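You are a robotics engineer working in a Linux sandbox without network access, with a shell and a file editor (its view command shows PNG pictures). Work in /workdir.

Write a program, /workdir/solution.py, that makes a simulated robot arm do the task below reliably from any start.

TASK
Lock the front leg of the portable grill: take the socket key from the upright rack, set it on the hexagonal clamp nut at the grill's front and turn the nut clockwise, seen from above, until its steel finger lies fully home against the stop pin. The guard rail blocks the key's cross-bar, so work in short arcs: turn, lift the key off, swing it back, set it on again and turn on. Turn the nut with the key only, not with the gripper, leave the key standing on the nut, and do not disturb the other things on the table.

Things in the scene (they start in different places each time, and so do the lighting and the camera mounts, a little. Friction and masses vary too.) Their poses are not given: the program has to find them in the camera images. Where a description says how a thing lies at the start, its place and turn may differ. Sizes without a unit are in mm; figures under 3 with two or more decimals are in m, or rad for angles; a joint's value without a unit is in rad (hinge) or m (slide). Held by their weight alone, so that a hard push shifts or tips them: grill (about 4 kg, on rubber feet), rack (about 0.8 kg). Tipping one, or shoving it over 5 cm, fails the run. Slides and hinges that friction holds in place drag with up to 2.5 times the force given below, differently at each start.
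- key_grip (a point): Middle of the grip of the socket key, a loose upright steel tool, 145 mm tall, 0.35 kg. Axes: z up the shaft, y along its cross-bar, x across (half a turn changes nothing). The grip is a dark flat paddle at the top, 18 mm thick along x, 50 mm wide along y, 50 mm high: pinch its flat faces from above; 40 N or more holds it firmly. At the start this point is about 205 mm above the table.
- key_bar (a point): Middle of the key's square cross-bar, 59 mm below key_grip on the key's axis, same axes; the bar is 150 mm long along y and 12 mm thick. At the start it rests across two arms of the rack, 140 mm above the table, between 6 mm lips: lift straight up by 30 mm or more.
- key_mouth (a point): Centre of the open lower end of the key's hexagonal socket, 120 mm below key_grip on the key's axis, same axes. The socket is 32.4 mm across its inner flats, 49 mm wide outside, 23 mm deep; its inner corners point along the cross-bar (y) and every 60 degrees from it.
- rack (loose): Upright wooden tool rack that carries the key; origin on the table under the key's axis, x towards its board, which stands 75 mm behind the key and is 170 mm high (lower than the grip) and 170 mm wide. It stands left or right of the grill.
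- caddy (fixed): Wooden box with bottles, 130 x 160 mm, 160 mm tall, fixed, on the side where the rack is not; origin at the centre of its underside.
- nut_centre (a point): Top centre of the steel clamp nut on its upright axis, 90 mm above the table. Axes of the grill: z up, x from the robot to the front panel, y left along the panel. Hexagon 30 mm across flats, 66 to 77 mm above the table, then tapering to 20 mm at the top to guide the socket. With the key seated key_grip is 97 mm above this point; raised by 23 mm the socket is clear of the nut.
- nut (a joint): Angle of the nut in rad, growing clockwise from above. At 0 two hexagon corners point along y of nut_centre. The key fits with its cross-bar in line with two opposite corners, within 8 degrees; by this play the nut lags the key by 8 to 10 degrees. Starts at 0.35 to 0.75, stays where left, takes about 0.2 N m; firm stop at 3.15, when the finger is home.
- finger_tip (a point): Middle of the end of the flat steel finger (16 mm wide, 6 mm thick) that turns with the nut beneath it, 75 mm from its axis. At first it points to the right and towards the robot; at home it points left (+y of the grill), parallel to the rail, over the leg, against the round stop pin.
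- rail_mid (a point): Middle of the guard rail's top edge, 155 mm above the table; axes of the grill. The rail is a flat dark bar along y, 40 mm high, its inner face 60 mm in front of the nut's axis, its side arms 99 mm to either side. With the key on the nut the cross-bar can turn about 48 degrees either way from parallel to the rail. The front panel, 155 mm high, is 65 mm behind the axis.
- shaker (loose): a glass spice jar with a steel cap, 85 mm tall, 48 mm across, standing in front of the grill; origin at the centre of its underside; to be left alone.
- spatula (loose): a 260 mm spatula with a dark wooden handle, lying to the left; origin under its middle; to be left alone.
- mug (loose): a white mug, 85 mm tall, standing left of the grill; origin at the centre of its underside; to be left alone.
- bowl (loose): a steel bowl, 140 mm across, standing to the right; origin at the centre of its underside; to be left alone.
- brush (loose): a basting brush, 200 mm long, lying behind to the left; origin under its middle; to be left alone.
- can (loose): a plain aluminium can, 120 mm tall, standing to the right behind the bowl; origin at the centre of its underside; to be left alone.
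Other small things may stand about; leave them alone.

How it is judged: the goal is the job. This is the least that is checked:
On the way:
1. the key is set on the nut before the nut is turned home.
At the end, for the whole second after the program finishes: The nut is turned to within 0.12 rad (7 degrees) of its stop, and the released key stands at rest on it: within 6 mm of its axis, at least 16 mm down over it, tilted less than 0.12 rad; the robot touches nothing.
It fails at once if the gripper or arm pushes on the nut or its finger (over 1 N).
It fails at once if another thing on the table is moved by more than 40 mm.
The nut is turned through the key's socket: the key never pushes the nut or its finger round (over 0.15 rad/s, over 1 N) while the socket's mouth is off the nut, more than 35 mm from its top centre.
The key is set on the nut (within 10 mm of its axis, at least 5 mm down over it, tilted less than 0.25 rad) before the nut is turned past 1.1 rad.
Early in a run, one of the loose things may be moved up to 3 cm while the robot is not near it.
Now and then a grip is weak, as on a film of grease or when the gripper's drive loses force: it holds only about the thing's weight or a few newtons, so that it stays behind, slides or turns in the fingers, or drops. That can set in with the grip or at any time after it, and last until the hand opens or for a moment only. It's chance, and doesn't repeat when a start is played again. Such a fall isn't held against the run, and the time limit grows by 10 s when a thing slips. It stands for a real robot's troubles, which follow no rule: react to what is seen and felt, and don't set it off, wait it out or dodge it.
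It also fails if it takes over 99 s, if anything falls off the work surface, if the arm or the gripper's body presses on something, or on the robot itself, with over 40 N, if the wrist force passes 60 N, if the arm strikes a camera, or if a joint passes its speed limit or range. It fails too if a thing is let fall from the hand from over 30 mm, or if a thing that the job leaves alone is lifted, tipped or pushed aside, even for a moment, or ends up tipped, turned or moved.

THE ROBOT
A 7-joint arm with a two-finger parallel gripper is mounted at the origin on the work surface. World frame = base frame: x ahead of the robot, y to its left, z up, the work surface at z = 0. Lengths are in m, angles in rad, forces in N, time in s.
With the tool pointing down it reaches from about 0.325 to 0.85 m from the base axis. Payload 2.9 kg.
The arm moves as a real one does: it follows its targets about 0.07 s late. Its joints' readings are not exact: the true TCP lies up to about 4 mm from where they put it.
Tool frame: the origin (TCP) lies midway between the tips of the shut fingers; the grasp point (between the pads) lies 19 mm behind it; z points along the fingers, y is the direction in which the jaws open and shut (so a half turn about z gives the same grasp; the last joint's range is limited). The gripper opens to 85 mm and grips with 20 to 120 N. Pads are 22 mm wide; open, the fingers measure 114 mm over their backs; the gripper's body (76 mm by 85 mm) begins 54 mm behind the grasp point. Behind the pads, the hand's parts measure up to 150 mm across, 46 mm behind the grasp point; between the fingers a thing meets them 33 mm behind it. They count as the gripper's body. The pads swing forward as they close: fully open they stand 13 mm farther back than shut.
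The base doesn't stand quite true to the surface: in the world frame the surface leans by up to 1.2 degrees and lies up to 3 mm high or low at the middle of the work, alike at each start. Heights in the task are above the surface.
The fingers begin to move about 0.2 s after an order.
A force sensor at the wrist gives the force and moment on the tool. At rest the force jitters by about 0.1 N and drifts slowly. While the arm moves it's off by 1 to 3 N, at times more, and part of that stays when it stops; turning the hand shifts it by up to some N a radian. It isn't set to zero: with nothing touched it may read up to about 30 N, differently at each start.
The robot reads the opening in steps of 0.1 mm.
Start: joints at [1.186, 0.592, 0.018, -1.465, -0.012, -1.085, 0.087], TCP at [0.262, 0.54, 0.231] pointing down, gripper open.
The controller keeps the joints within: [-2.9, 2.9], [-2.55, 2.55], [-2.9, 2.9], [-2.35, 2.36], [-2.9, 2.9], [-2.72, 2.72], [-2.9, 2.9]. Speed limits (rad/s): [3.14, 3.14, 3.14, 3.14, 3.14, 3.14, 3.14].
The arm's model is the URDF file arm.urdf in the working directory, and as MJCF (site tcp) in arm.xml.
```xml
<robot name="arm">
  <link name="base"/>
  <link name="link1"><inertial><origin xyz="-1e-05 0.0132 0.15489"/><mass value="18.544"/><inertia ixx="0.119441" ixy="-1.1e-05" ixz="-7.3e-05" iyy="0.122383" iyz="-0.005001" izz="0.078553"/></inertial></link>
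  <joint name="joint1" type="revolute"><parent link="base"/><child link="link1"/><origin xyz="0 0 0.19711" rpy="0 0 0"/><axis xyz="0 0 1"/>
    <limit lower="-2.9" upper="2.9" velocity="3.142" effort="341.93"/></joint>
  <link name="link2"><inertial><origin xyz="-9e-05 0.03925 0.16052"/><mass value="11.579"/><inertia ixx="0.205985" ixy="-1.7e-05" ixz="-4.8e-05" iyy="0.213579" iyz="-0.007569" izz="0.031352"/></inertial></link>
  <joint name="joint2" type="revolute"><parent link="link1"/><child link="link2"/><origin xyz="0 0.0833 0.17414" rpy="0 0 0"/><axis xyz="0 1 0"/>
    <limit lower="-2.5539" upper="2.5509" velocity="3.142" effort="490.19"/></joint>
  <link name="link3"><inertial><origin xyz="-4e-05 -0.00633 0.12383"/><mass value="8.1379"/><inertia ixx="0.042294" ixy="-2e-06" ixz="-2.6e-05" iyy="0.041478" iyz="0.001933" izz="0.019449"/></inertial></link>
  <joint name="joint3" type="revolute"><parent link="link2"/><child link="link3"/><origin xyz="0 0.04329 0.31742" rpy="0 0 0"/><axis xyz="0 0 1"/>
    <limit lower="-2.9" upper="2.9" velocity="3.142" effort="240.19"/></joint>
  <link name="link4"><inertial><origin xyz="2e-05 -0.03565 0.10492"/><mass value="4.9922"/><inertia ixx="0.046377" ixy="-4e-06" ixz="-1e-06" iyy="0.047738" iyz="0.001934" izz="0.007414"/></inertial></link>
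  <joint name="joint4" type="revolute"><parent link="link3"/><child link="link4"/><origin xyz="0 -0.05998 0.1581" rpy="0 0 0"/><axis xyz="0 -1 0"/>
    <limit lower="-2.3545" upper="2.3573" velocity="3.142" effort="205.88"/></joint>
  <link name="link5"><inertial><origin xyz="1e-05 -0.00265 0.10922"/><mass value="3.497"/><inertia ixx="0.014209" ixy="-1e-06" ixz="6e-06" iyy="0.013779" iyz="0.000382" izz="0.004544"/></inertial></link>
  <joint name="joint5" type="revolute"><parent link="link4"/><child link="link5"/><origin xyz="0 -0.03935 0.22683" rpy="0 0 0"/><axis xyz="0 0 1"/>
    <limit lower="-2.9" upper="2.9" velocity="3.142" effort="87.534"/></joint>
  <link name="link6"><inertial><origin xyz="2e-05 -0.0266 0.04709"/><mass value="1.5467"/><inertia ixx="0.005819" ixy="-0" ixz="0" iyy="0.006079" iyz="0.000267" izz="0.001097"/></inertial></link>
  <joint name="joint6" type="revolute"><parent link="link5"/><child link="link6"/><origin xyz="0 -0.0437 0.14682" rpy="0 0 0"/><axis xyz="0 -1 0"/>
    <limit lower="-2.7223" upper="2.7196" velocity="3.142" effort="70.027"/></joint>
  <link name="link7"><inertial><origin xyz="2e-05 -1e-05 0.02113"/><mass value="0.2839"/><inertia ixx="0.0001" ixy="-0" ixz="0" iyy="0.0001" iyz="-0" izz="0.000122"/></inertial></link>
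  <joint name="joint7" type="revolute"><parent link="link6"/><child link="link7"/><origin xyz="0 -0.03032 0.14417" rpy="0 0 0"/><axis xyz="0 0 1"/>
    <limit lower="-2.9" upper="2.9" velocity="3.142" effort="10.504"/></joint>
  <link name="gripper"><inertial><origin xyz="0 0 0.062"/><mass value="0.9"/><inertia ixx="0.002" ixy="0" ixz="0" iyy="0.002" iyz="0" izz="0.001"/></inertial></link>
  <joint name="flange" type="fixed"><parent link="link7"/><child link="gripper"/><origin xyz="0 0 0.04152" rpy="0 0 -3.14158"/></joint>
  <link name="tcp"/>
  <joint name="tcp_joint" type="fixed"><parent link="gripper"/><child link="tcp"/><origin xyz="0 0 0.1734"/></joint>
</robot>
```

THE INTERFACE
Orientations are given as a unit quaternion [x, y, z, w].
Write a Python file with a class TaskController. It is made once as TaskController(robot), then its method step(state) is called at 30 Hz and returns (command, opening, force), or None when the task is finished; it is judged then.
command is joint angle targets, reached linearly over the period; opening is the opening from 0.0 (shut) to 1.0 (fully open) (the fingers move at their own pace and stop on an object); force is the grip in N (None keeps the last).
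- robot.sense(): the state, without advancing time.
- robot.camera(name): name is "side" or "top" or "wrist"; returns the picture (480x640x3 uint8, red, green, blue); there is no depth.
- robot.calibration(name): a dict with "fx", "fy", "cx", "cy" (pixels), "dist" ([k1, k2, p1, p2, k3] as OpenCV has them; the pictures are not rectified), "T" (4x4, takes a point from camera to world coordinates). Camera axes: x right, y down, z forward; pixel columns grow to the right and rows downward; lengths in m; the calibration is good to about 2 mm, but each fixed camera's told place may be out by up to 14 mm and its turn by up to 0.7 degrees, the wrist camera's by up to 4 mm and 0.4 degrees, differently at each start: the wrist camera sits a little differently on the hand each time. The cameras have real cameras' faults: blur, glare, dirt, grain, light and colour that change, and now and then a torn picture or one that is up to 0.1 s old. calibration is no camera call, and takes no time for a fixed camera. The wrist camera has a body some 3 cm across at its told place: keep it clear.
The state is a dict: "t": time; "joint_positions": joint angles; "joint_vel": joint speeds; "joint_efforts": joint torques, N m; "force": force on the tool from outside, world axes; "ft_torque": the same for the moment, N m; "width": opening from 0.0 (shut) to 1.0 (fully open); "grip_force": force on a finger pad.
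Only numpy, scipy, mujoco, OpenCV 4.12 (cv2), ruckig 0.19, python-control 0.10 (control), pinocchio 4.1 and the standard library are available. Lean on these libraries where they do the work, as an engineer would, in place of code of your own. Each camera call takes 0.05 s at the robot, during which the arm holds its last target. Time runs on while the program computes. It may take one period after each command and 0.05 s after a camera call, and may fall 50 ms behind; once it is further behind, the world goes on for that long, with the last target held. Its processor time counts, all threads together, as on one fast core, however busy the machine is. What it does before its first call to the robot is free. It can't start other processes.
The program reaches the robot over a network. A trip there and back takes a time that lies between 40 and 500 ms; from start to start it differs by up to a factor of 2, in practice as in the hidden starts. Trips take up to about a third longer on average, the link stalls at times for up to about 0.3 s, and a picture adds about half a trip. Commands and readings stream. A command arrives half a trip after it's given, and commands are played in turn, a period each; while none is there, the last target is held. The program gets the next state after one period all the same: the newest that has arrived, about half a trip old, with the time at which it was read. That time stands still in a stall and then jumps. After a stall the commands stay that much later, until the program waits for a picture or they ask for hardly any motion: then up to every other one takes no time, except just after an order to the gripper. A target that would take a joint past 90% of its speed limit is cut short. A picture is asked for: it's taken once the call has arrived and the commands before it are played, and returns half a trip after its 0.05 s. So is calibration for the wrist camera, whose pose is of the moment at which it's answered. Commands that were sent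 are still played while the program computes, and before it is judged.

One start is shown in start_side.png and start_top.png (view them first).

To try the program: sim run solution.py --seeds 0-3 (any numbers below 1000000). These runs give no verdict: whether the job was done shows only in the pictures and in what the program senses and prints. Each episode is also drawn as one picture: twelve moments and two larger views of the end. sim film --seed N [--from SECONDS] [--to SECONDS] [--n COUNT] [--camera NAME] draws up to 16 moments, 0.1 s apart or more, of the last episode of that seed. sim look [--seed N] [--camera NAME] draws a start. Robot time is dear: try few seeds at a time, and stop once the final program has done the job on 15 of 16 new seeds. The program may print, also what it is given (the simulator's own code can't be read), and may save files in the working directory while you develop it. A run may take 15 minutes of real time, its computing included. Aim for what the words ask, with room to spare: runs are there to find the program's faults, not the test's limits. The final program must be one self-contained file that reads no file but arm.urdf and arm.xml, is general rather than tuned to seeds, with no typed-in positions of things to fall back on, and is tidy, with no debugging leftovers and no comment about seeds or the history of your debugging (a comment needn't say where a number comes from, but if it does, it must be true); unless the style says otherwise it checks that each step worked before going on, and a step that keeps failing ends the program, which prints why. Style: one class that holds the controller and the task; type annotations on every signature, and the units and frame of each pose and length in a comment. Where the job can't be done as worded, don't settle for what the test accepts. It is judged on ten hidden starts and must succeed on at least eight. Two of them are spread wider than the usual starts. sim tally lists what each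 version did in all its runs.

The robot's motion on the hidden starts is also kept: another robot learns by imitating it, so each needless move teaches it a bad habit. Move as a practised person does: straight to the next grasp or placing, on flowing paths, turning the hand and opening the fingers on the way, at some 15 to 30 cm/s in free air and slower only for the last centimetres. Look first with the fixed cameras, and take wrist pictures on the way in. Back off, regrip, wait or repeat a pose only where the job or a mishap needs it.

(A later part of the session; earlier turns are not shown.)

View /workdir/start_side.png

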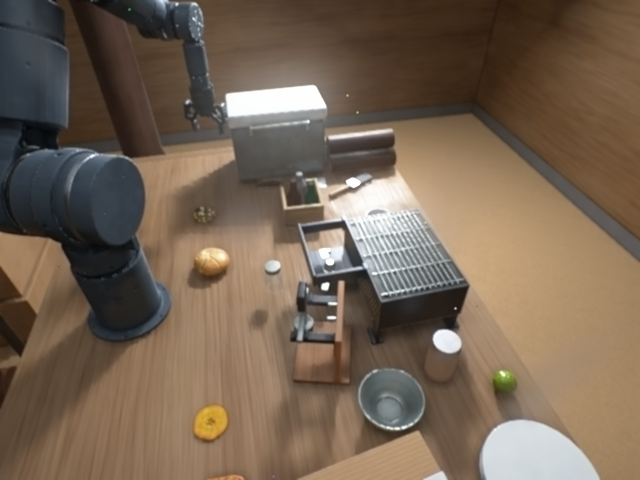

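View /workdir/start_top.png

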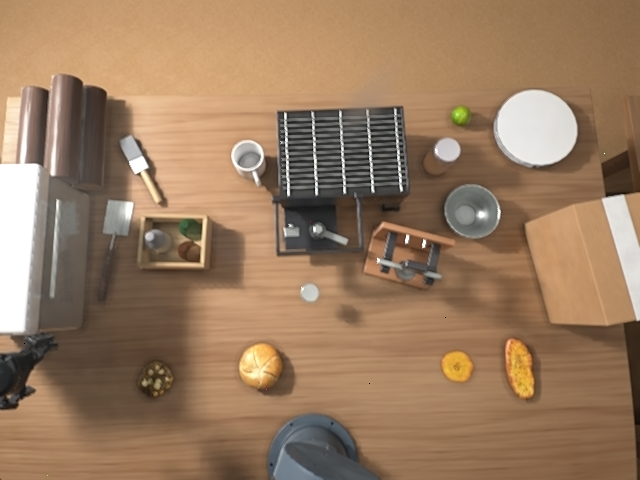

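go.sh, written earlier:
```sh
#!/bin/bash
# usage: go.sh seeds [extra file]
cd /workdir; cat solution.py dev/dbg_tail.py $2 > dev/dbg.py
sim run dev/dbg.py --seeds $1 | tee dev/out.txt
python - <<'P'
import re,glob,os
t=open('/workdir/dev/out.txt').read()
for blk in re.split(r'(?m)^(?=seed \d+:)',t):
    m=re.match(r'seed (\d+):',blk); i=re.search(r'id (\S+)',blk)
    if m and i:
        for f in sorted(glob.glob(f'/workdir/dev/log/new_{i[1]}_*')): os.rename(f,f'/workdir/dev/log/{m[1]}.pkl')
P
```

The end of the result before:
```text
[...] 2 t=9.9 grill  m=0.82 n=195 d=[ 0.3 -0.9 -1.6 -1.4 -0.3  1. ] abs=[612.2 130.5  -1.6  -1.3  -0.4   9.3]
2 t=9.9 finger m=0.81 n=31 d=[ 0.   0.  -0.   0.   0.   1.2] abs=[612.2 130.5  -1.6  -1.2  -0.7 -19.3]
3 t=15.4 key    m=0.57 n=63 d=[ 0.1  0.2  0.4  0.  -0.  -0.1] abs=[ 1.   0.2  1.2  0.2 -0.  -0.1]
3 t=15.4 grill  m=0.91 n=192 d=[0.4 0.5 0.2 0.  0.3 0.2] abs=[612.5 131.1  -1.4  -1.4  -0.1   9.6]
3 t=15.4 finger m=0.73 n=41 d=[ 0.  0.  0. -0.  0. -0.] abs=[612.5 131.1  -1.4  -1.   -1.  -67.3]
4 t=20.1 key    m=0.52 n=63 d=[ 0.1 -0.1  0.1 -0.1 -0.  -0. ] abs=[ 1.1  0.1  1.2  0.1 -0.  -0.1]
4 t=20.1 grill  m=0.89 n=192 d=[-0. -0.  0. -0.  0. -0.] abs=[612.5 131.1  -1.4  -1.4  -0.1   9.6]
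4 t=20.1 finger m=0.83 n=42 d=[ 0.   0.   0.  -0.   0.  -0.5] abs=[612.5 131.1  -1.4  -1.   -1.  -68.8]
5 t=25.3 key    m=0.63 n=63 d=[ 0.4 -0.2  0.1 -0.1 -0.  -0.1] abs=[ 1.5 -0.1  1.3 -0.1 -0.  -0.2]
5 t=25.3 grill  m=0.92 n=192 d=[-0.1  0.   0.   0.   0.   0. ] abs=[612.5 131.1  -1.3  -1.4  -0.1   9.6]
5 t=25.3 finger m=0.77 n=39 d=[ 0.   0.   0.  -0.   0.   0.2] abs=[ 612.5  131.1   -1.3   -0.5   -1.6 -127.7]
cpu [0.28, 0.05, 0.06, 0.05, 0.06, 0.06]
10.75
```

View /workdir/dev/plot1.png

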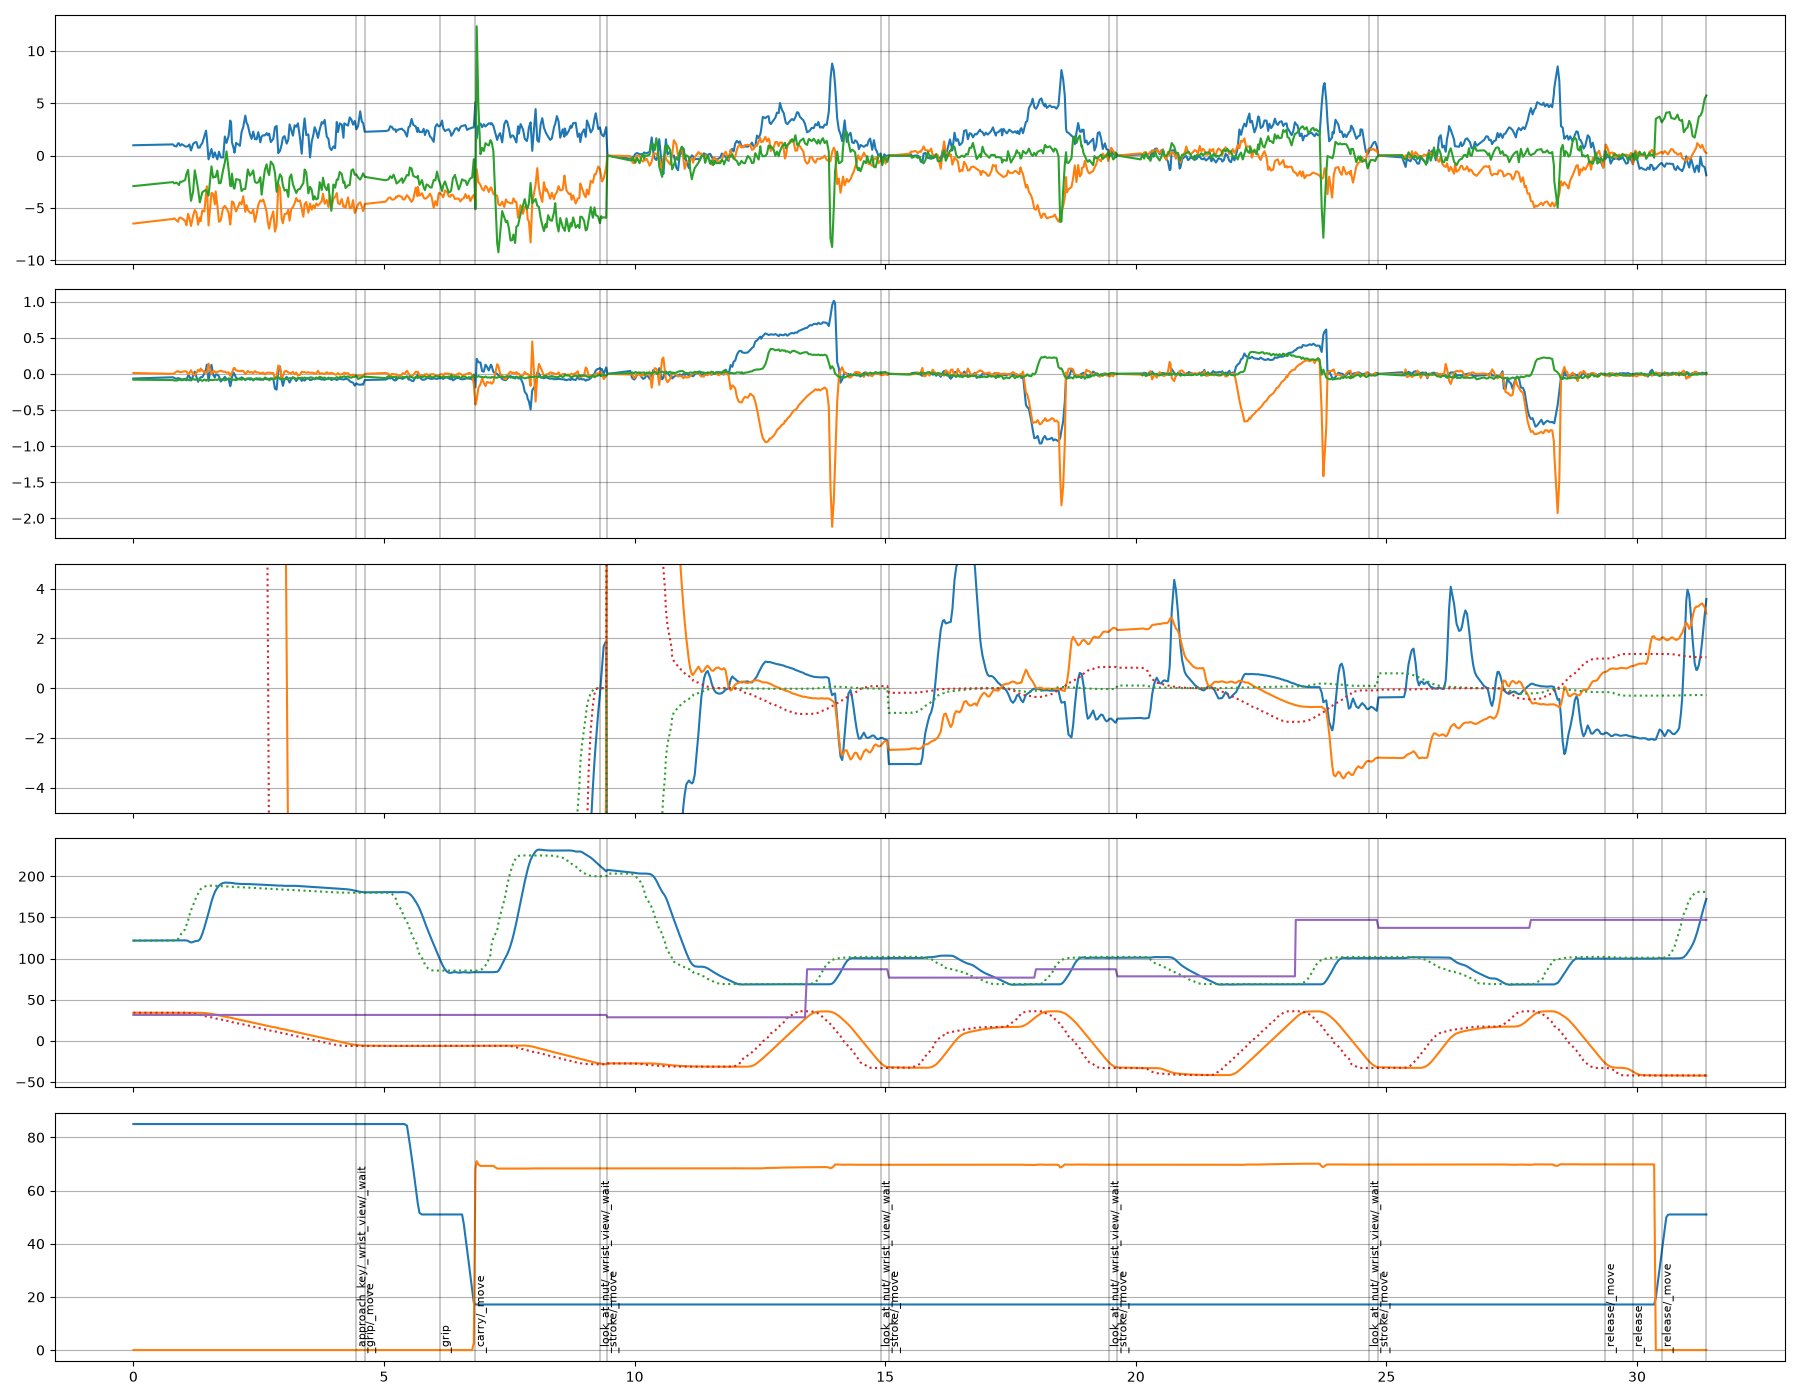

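```bash
cd /workdir/dev; cat > an3.py <<'E'
import sys
from common import *
from scipy.spatial.transform import Rotation as Rot
import matplotlib; matplotlib.use('Agg'); import matplotlib.pyplot as plt
def vec(a,b): r=np.linalg.inv(a)@b; return np.r_[r[:3,3]*1e3,np.degrees(Rot.from_matrix(r[:3,:3]).as_rotvec())]
f,a=plt.subplots(2,len(sys.argv)-1,figsize=(18,11),squeeze=False)
for i,s in enumerate(sys.argv[1:]):
    g=pickle.load(open(f'log/{s}.pkl','rb'))['log']; g=[e for e in g if any(k in e['ph'] for k in ('stroke','release','turn','lift','insert','set_on'))]
    V=np.array([vec(e['grill'],fk(e['st']['joint_positions'])@e['held']) for e in g]); ld=np.array([e['load'] for e in g])
    a[0,i].plot(-V[:,5],ld[:,5],'.-'); a[1,i].plot(-V[:,5],V[:,2],'.-'); a[1,i].set_ylim(60,110); a[0,i].grid(); a[1,i].grid()
plt.tight_layout(); plt.savefig('m.png',dpi=90)
E
python an3.py 1
```

View /workdir/dev/m.png

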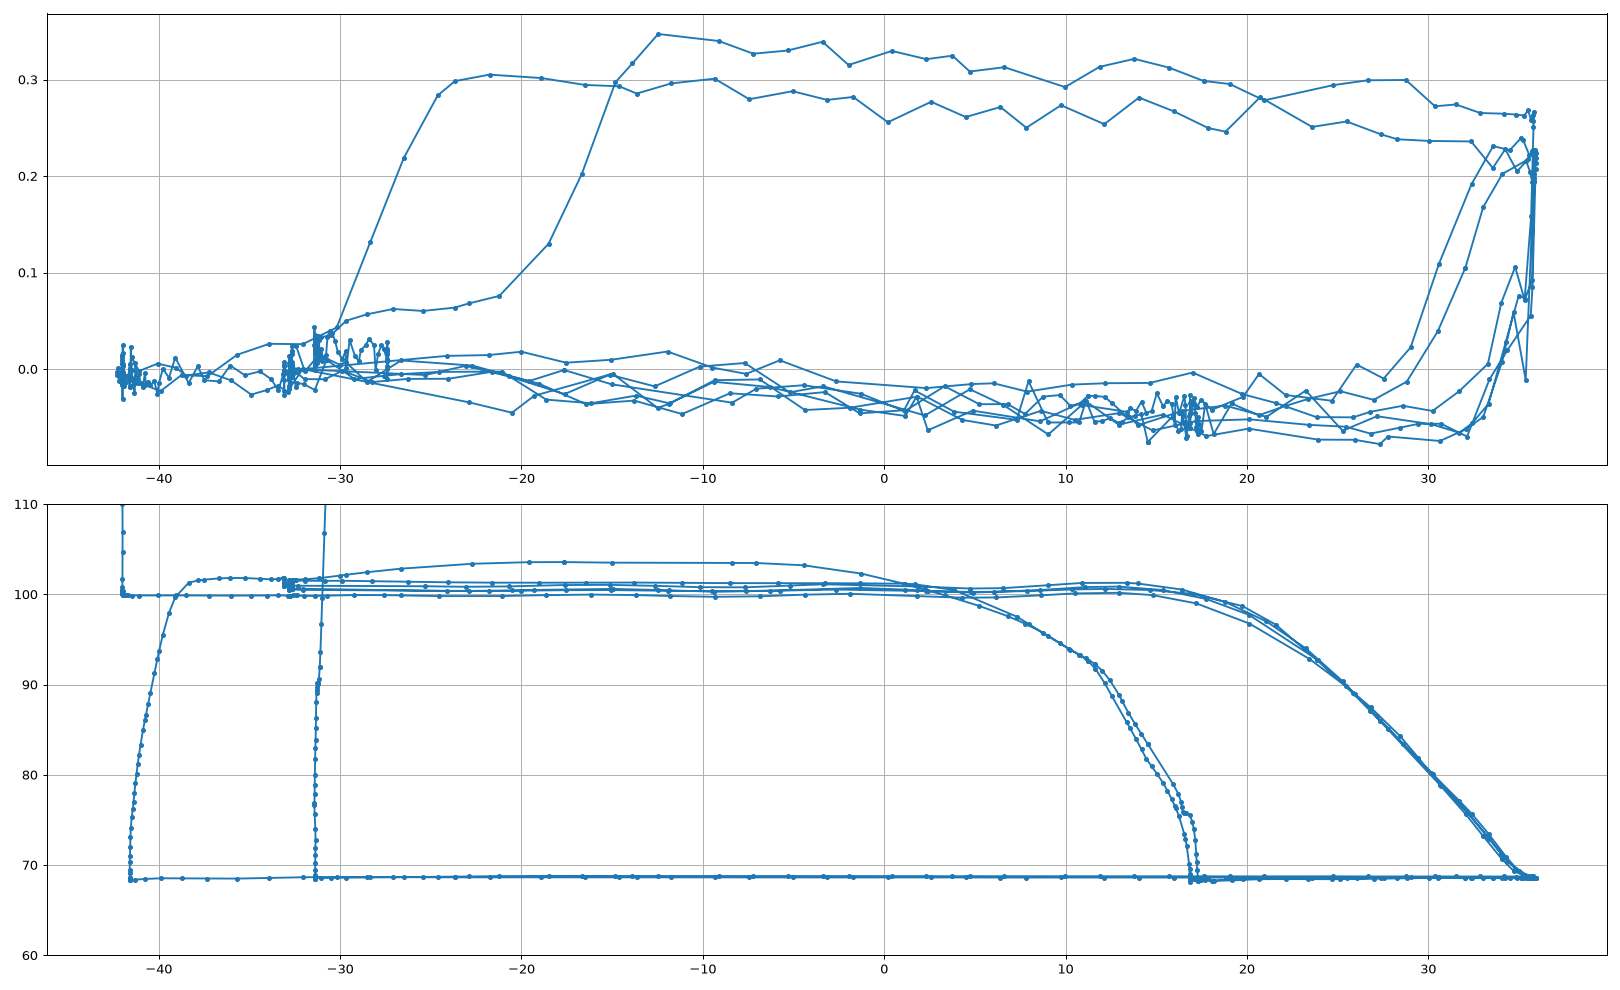

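```bash
cd /workdir; cat > dev/x1.py <<'E'

ARC=np.radians(41)
_B2=TaskController
class TaskController(_B2):
    def meas(s,tag):
        view = yield from s._wrist_view(SHUT_HAND)
        key, grill = s.shapes["key"], s.shapes["grill"]
        pose, match = s._fit(view, key, view["tcp"] @ s.held, (0.002, 0.05), (12,8,6, 4, 2, 2))
        g,_=s._fit(view, grill, s.grill, (0.006, 0.05), (12,8, 5, 3, 2), [(key,pose)])
        g0,n0=s.grill,s.nut; s.grill=g; s._find_finger(view,[(key,pose)])
        print(tag,'hand',-np.degrees(s._vector(g0,view['tcp']@s.held)[5]).round(1),'cam',-np.degrees(s._vector(g,view['tcp']@s.held)[5]).round(1),'key',-np.degrees(s._vector(g,pose)[5]).round(1),'nut',np.degrees(s.nut).round(1),'load',s._load().round(2))
        s.grill,s.nut=g0,n0
    def _stroke(s):
        global GRIP_FORCE
        entry = s._entry_angle(); s._tare()
        above = s._on_nut(entry, min(s._height() - 0.002, NUT_TOP + 0.05))
        yield from s._move([above, s._on_nut(entry, TURNING)], FAST * 0.6, slow=(NUT_TOP + 0.004 - TURNING, SEATING), comply=True)
        yield from s.meas('in')
        home = entry + HOME - s.nut
        if home < 0.3:
            yield from s._move([s._turned(home+.2 - entry)], TURN, comply=True)
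            for i in range(7):
                yield from s.meas('home')
                if s._load()[5]>1.0: break
                yield from s._move([s._turned(.05)], TURN)
            return True
        yield from s._move([s._turned(ARC - entry)], TURN, comply=True)
        yield from s.meas('end')
        s.nut += ARC - entry - .3
        back = s._entry_angle() - ARC; lift = CLEAR - TURNING
        yield from s._move([s._turned(-LAG, lift * 0.65), s._turned(-LAG - 0.15, lift), s._turned(back, lift)], TURN * 1.3)
        GRIP_FORCE=115.
        return False
E
dev/go.sh 0 dev/x1.py; python dev/an.py 0 | grep finger; cd dev; cp m.png m2.png;  python an3.py 0
```

View /workdir/dev/m2.png

View /workdir/dev/m.png

```text
seed 0: ran (44.18 s, 0.42 s of it while the program computed)
  peaks (forces smoothed over 0.04 s; joint_speed as a share of its limit): {'wrist_N': 14.47, 'joint_speed': 0.41}
  printed:
    in hand -28.7 cam -28.6 key -28.0 nut 31.7 load [ 1.19  3.9  -0.24  1.17 -0.27  0.  ]
    end hand 40.9 cam 40.8 key 40.1 nut 77.6 load [ 5.76 12.13 -1.34  2.89 -1.65  0.35]
    in hand -41.9 cam -41.9 key -41.9 nut 78.2 load [ 4.86 -0.61 -0.02  0.03 -1.38 -0.  ]
    end hand 40.8 cam 40.7 key 41.1 nut 88.3 load [ 7.34  5.38 -0.3   0.72 -2.2   0.13]
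    in hand -31.3 cam -31.3 key -32.8 nut 88.3 load [-0.11  0.28 -0.08  0.    0.08  0.01]
    end hand 40.9 cam 40.8 key 40.3 nut 140.7 load [ 1.12  6.77 -0.17  1.24 -0.29  0.29]
    in hand -39.3 cam -39.4 key -39.8 nut 141.0 load [ 4.61  1.79 -0.44  0.49 -1.33  0.01]
    home hand 11.7 cam 11.6 key 11.0 nut 140.5 load [ 6.89  5.38  0.38  0.92 -2.17  0.02]
    home hand 14.6 cam 14.5 key 13.7 nut 140.4 load [ 6.35  5.71  0.07  0.93 -1.99 -0.  ]
    home hand 17.4 cam 17.3 key 16.0 nut 140.3 load [ 5.64  5.68  0.41  0.96 -1.78 -0.  ]
    home hand 20.3 cam 20.1 key 18.8 nut 140.3 load [ 5.15  6.4   0.25  1.08 -1.57 -0.  ]
    home hand 23.1 cam 23.0 key 21.5 nut 140.3 load [ 5.22  6.54 -0.07  1.11 -1.63  0.07]
    home hand 26.0 cam 25.8 key 24.4 nut 140.2 load [ 6.48  6.75 -0.23  1.07 -1.89  0.07]
    home hand 28.8 cam 28.6 key 27.2 nut 140.3 load [ 7.23  6.87 -0.28  1.08 -2.07  0.09]
    id 0.332238
seed 0 drawn, picture: /workdir/pics/film_7_0.png
1 run
2 t=10.2 finger m=0.80 n=45 d=[ 0.  -0.   0.   0.   0.   0.8] abs=[ 634.9 -102.8    2.8   -1.1   -0.7  -41.2]
3 t=12.8 finger m=0.39 n=38 d=[ 0.   0.   0.  -0.   0.   0.4] abs=[ 636.3 -101.5    1.3   -1.4   -0.9  -41.5]
4 t=14.9 finger m=0.76 n=21 d=[ 0.  -0.   0.   0.   0.   1.5] abs=[635.8 -99.6   2.   -0.5  -0.1 -87.6]
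5 t=17.1 finger m=0.75 n=44 d=[ 0.  0.  0. -0.  0.  1.] abs=[ 634.1 -101.5    3.3   -1.1   -1.1  -87.9]
6 t=19.0 finger m=0.84 n=38 d=[-0.   0.  -0.  -0.  -0.   0.9] abs=[ 636.1 -101.4    2.3   -0.9   -1.2  -88.1]
7 t=21.5 finger m=0.80 n=30 d=[ 0.  -0.   0.   0.   0.   1.1] abs=[635.6 -99.7   2.   -0.6  -0.3 -98.3]
8 t=23.7 finger m=0.79 n=42 d=[-0.   0.  -0.  -0.  -0.   0.7] abs=[ 637.2 -101.6    2.6   -0.8   -1.5  -98.6]
9 t=25.7 finger m=0.79 n=39 d=[ 0.   0.   0.  -0.   0.  -0.1] abs=[ 636.  -102.     1.4   -0.8   -1.5  -98.2]
10 t=28.0 finger m=0.48 n=44 d=[ 0.  -0.  -0.   0.   0.   0.3] abs=[ 635.7  -99.6    2.    -0.5   -0.5 -150.6]
11 t=30.4 finger m=0.73 n=45 d=[-0.  -0.  -0.   0.  -0.  -0.9] abs=[ 634.8 -101.6    1.6   -0.1   -1.9 -150.4]
12 t=32.4 finger m=0.64 n=28 d=[ 0.   0.   0.  -0.   0.  -0.1] abs=[ 636.1 -101.5    2.1   -0.3   -2.1 -150.8]
13 t=34.2 finger m=0.76 n=50 d=[-0.   0.  -0.   0.  -0.   0.5] abs=[ 635.7 -100.6    1.    -0.3   -1.6 -150.3]
14 t=35.2 finger m=0.76 n=50 d=[ 0.   0.  -0.  -0.  -0.   0.5] abs=[ 635.7 -100.5    0.9   -0.3   -1.5 -150.2]
15 t=36.2 finger m=0.78 n=49 d=[ 0.  -0.  -0.   0.   0.   0.6] abs=[ 635.6 -100.3    0.8   -0.3   -1.3 -150.2]
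16 t=37.2 finger m=0.75 n=48 d=[-0.  -0.  -0.   0.  -0.   0.6] abs=[ 635.6 -100.2    1.    -0.3   -1.2 -150.2]
17 t=38.1 finger m=0.79 n=48 d=[ 0.  -0.  -0.   0.  -0.   0.6] abs=[ 635.6 -100.2    1.    -0.4   -1.3 -150.2]
18 t=39.1 finger m=0.71 n=48 d=[-0.   0.  -0.  -0.  -0.   0.7] abs=[ 635.6 -100.2    1.1   -0.4   -1.3 -150.1]
19 t=40.1 finger m=0.70 n=46 d=[-0.  -0.  -0.   0.  -0.   0.6] abs=[ 635.6  -99.8    1.4   -0.4   -0.8 -150.2]
```

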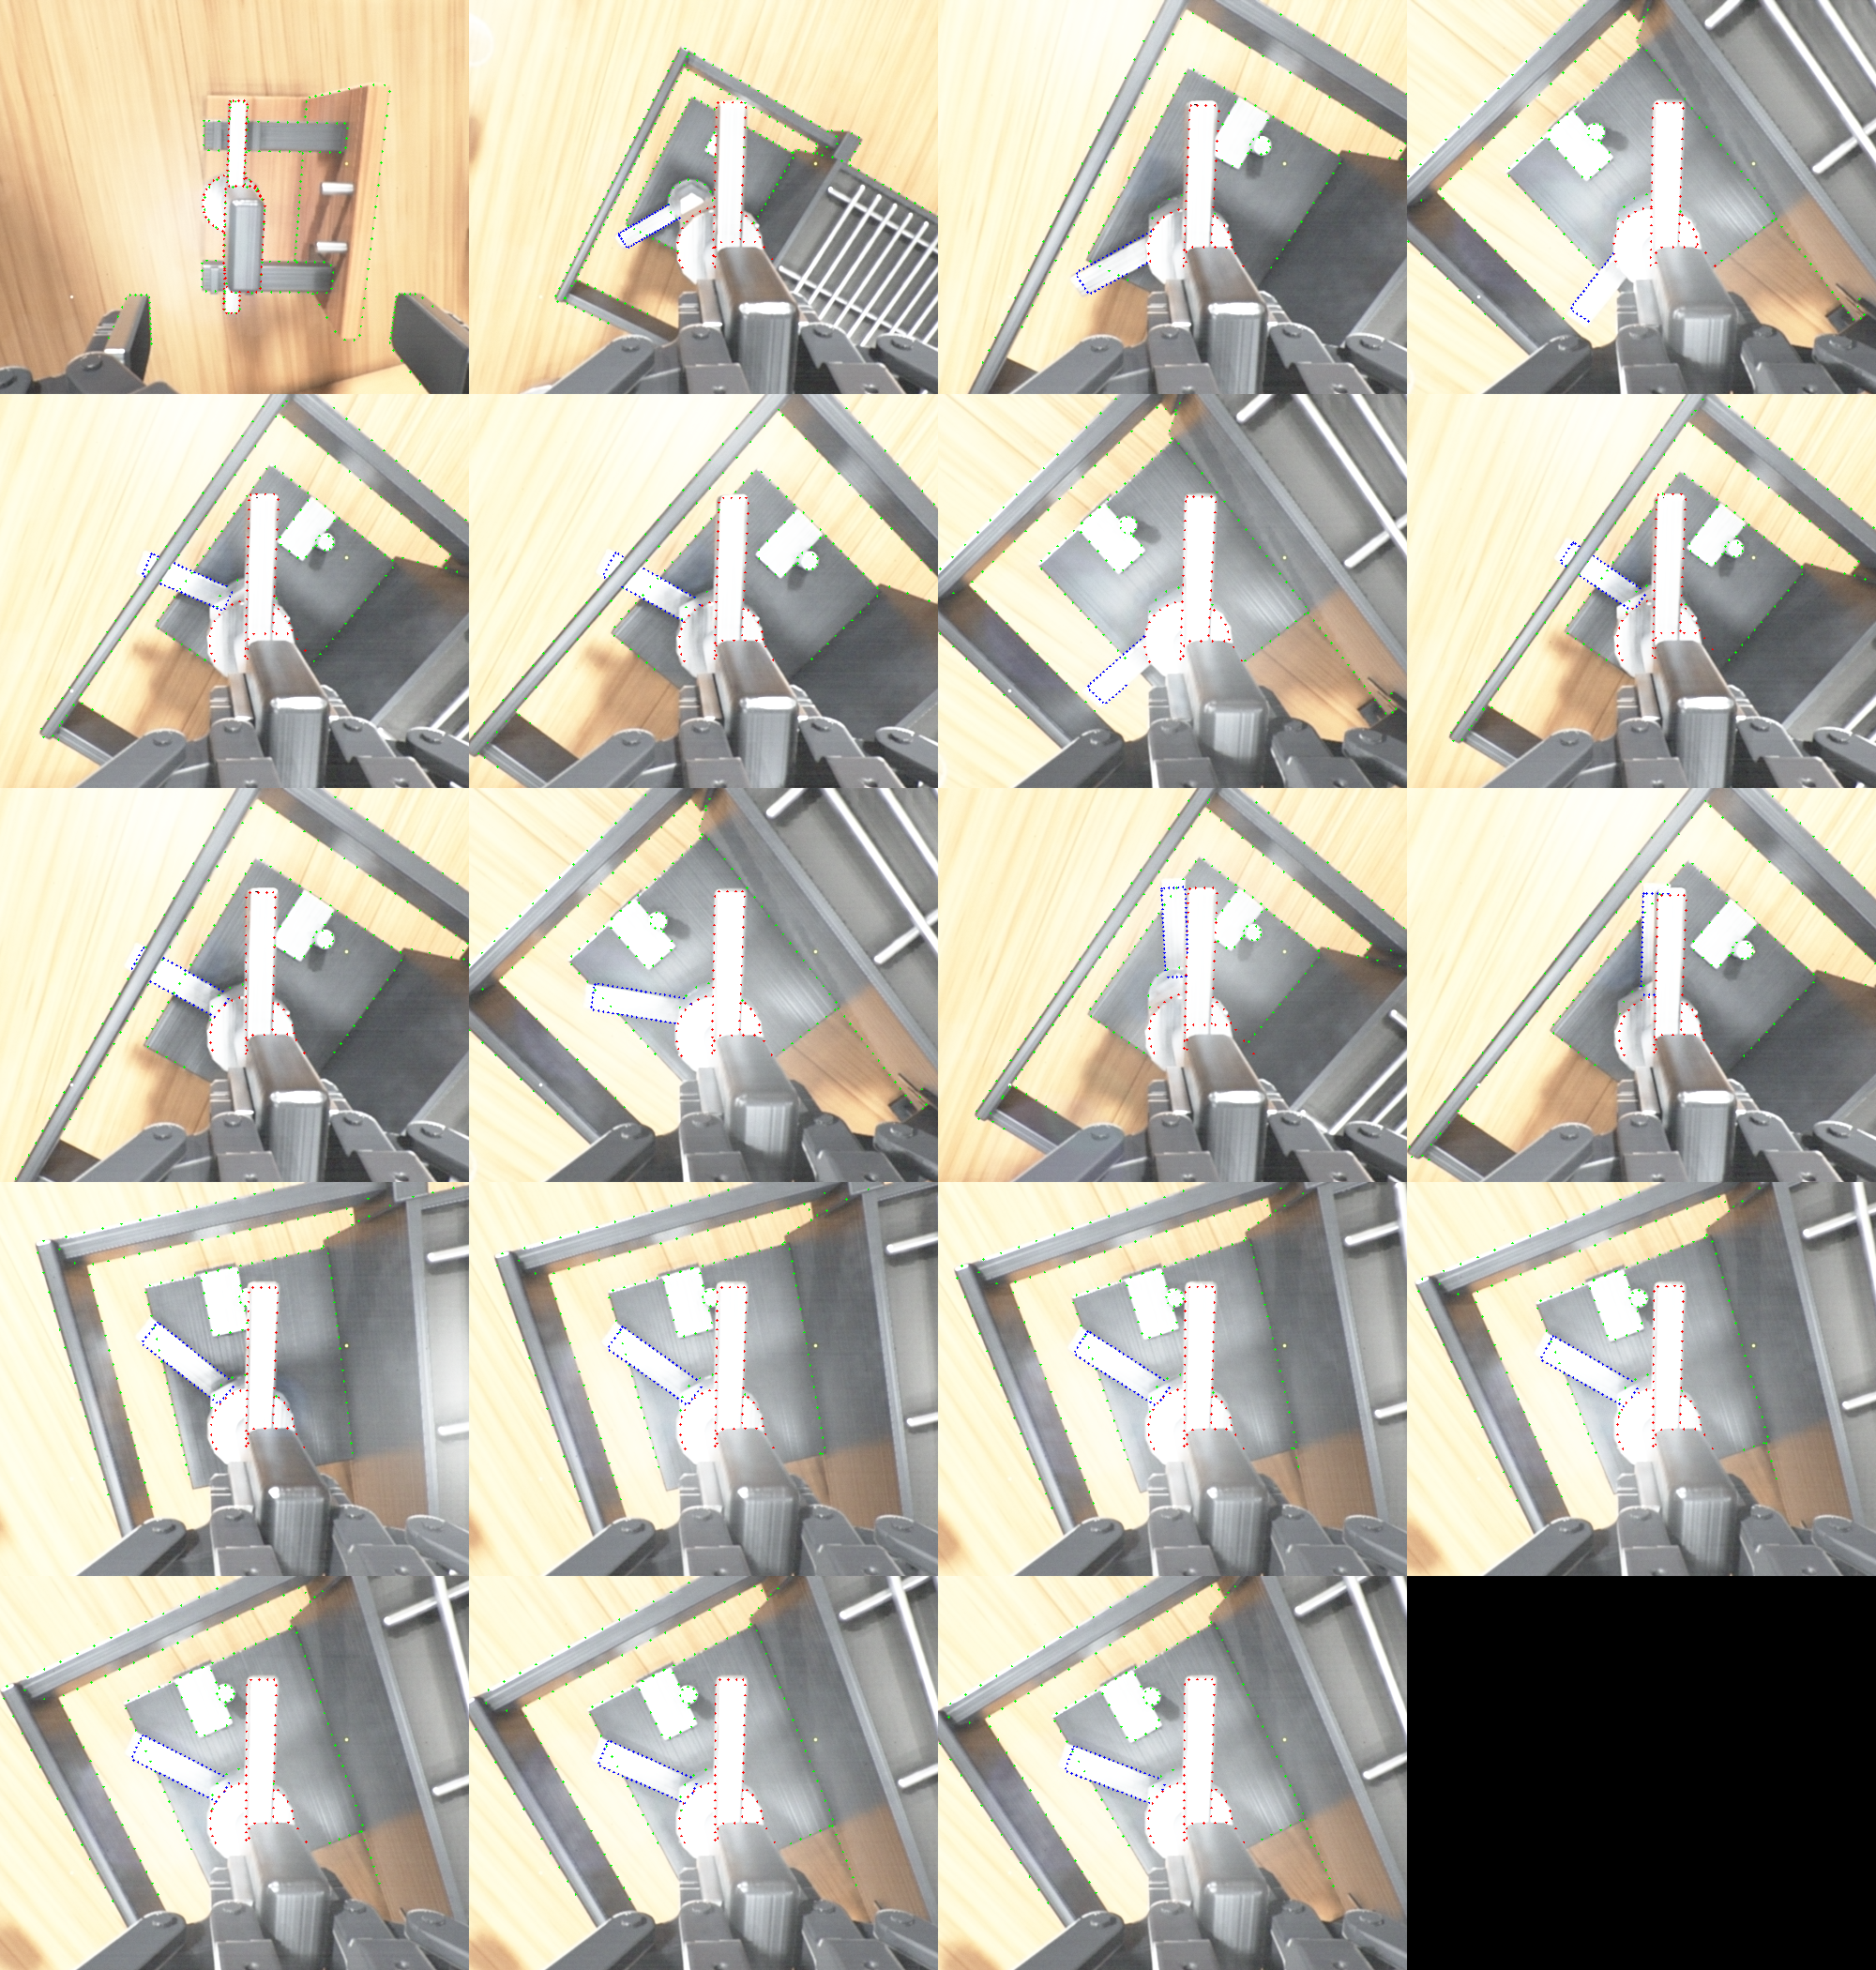

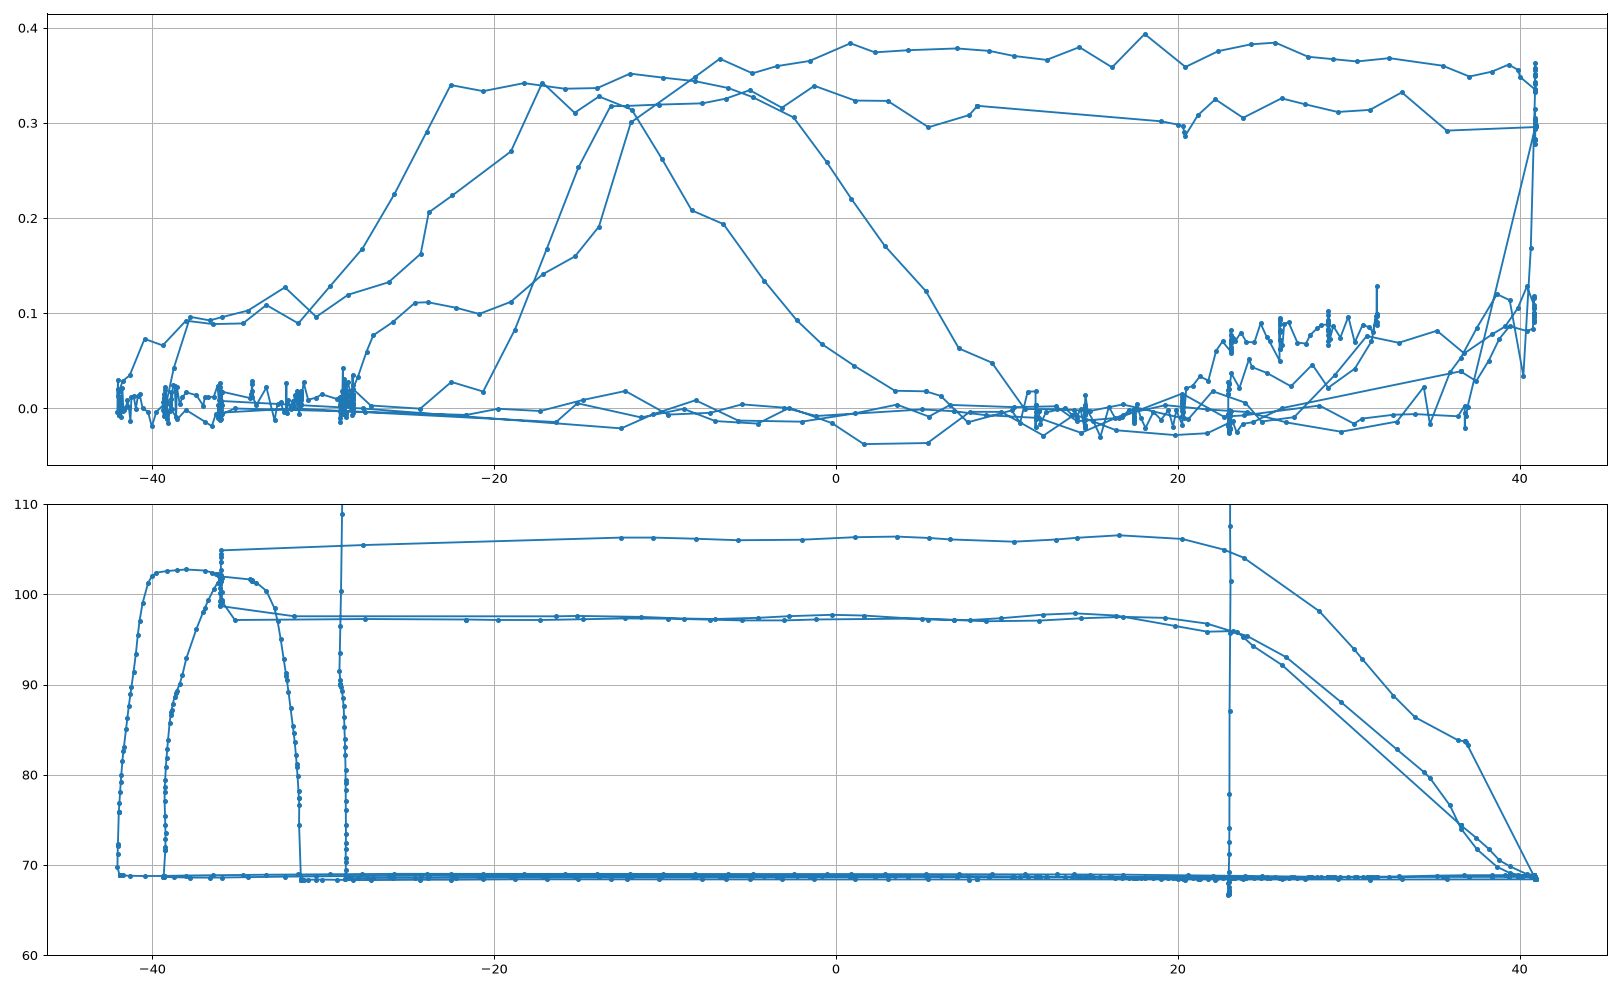

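```bash
cd /workdir; python - <<'E'
s=open('dev/x1.py').read()
i=s.index("        yield from s.meas('in')")
s=s[:i]+'''        for i in range(24):
            yield from s._move([s._turned(0,-.001)], NEAR); yield from s._wait(10)
            print(round(s._height()*1e3,1), round(s._vector(s.grill,s._tcp(s.state['joint_positions'])@s.held)[2]*1e3,1), s._load().round(2))
            if s._load()[2]>8: break
        yield from s.meas('in')
        yield from s._move([s._turned(.6)], TURN, comply=True)
        yield from s.meas('mid')
        yield from s._move([s._turned(ARC - entry-.6)], TURN, comply=True)
        yield from s.meas('end')
        return True
'''
open('dev/x2.py','w').write(s)
E
dev/go.sh 0 dev/x2.py; python dev/an.py 0 >/dev/null; cd dev; python an3.py 0
```

View /workdir/dev/plot0.png

```text
seed 0: ran (23.43 s, 0.17 s of it while the program computed)
  peaks (forces smoothed over 0.04 s; joint_speed as a share of its limit): {'wrist_N': 13.46, 'joint_speed': 0.34}
  printed:
    68.0 68.4 [ 0.34  3.55 -0.23  1.11 -0.13 -0.01]
    67.0 66.9 [ 1.45  5.41  0.5   1.63 -0.54 -0.  ]
    66.0 66.3 [ 0.52  5.39  0.45  1.61 -0.3  -0.  ]
    65.0 64.7 [ 0.31  5.31  0.33  1.57 -0.09  0.  ]
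    64.0 64.2 [ 0.07  5.08  1.5   1.55 -0.1  -0.  ]
    63.0 64.0 [-0.46  6.36 11.25  1.88  0.16 -0.  ]
    in hand -28.7 cam -28.7 key -27.9 nut 31.6 load [-0.67  6.49 11.4   1.87  0.18  0.  ]
    mid hand 5.6 cam 5.6 key 5.3 nut 50.3 load [ 0.28 11.03 11.81  2.76 -0.19  0.32]
    end hand 41.0 cam 40.9 key 40.7 nut 86.1 load [ 3.56 13.24 10.3   2.89 -0.8   0.32]
    id 0.332238
seed 0 drawn, picture: /workdir/pics/film_8_0.png
1 run
```

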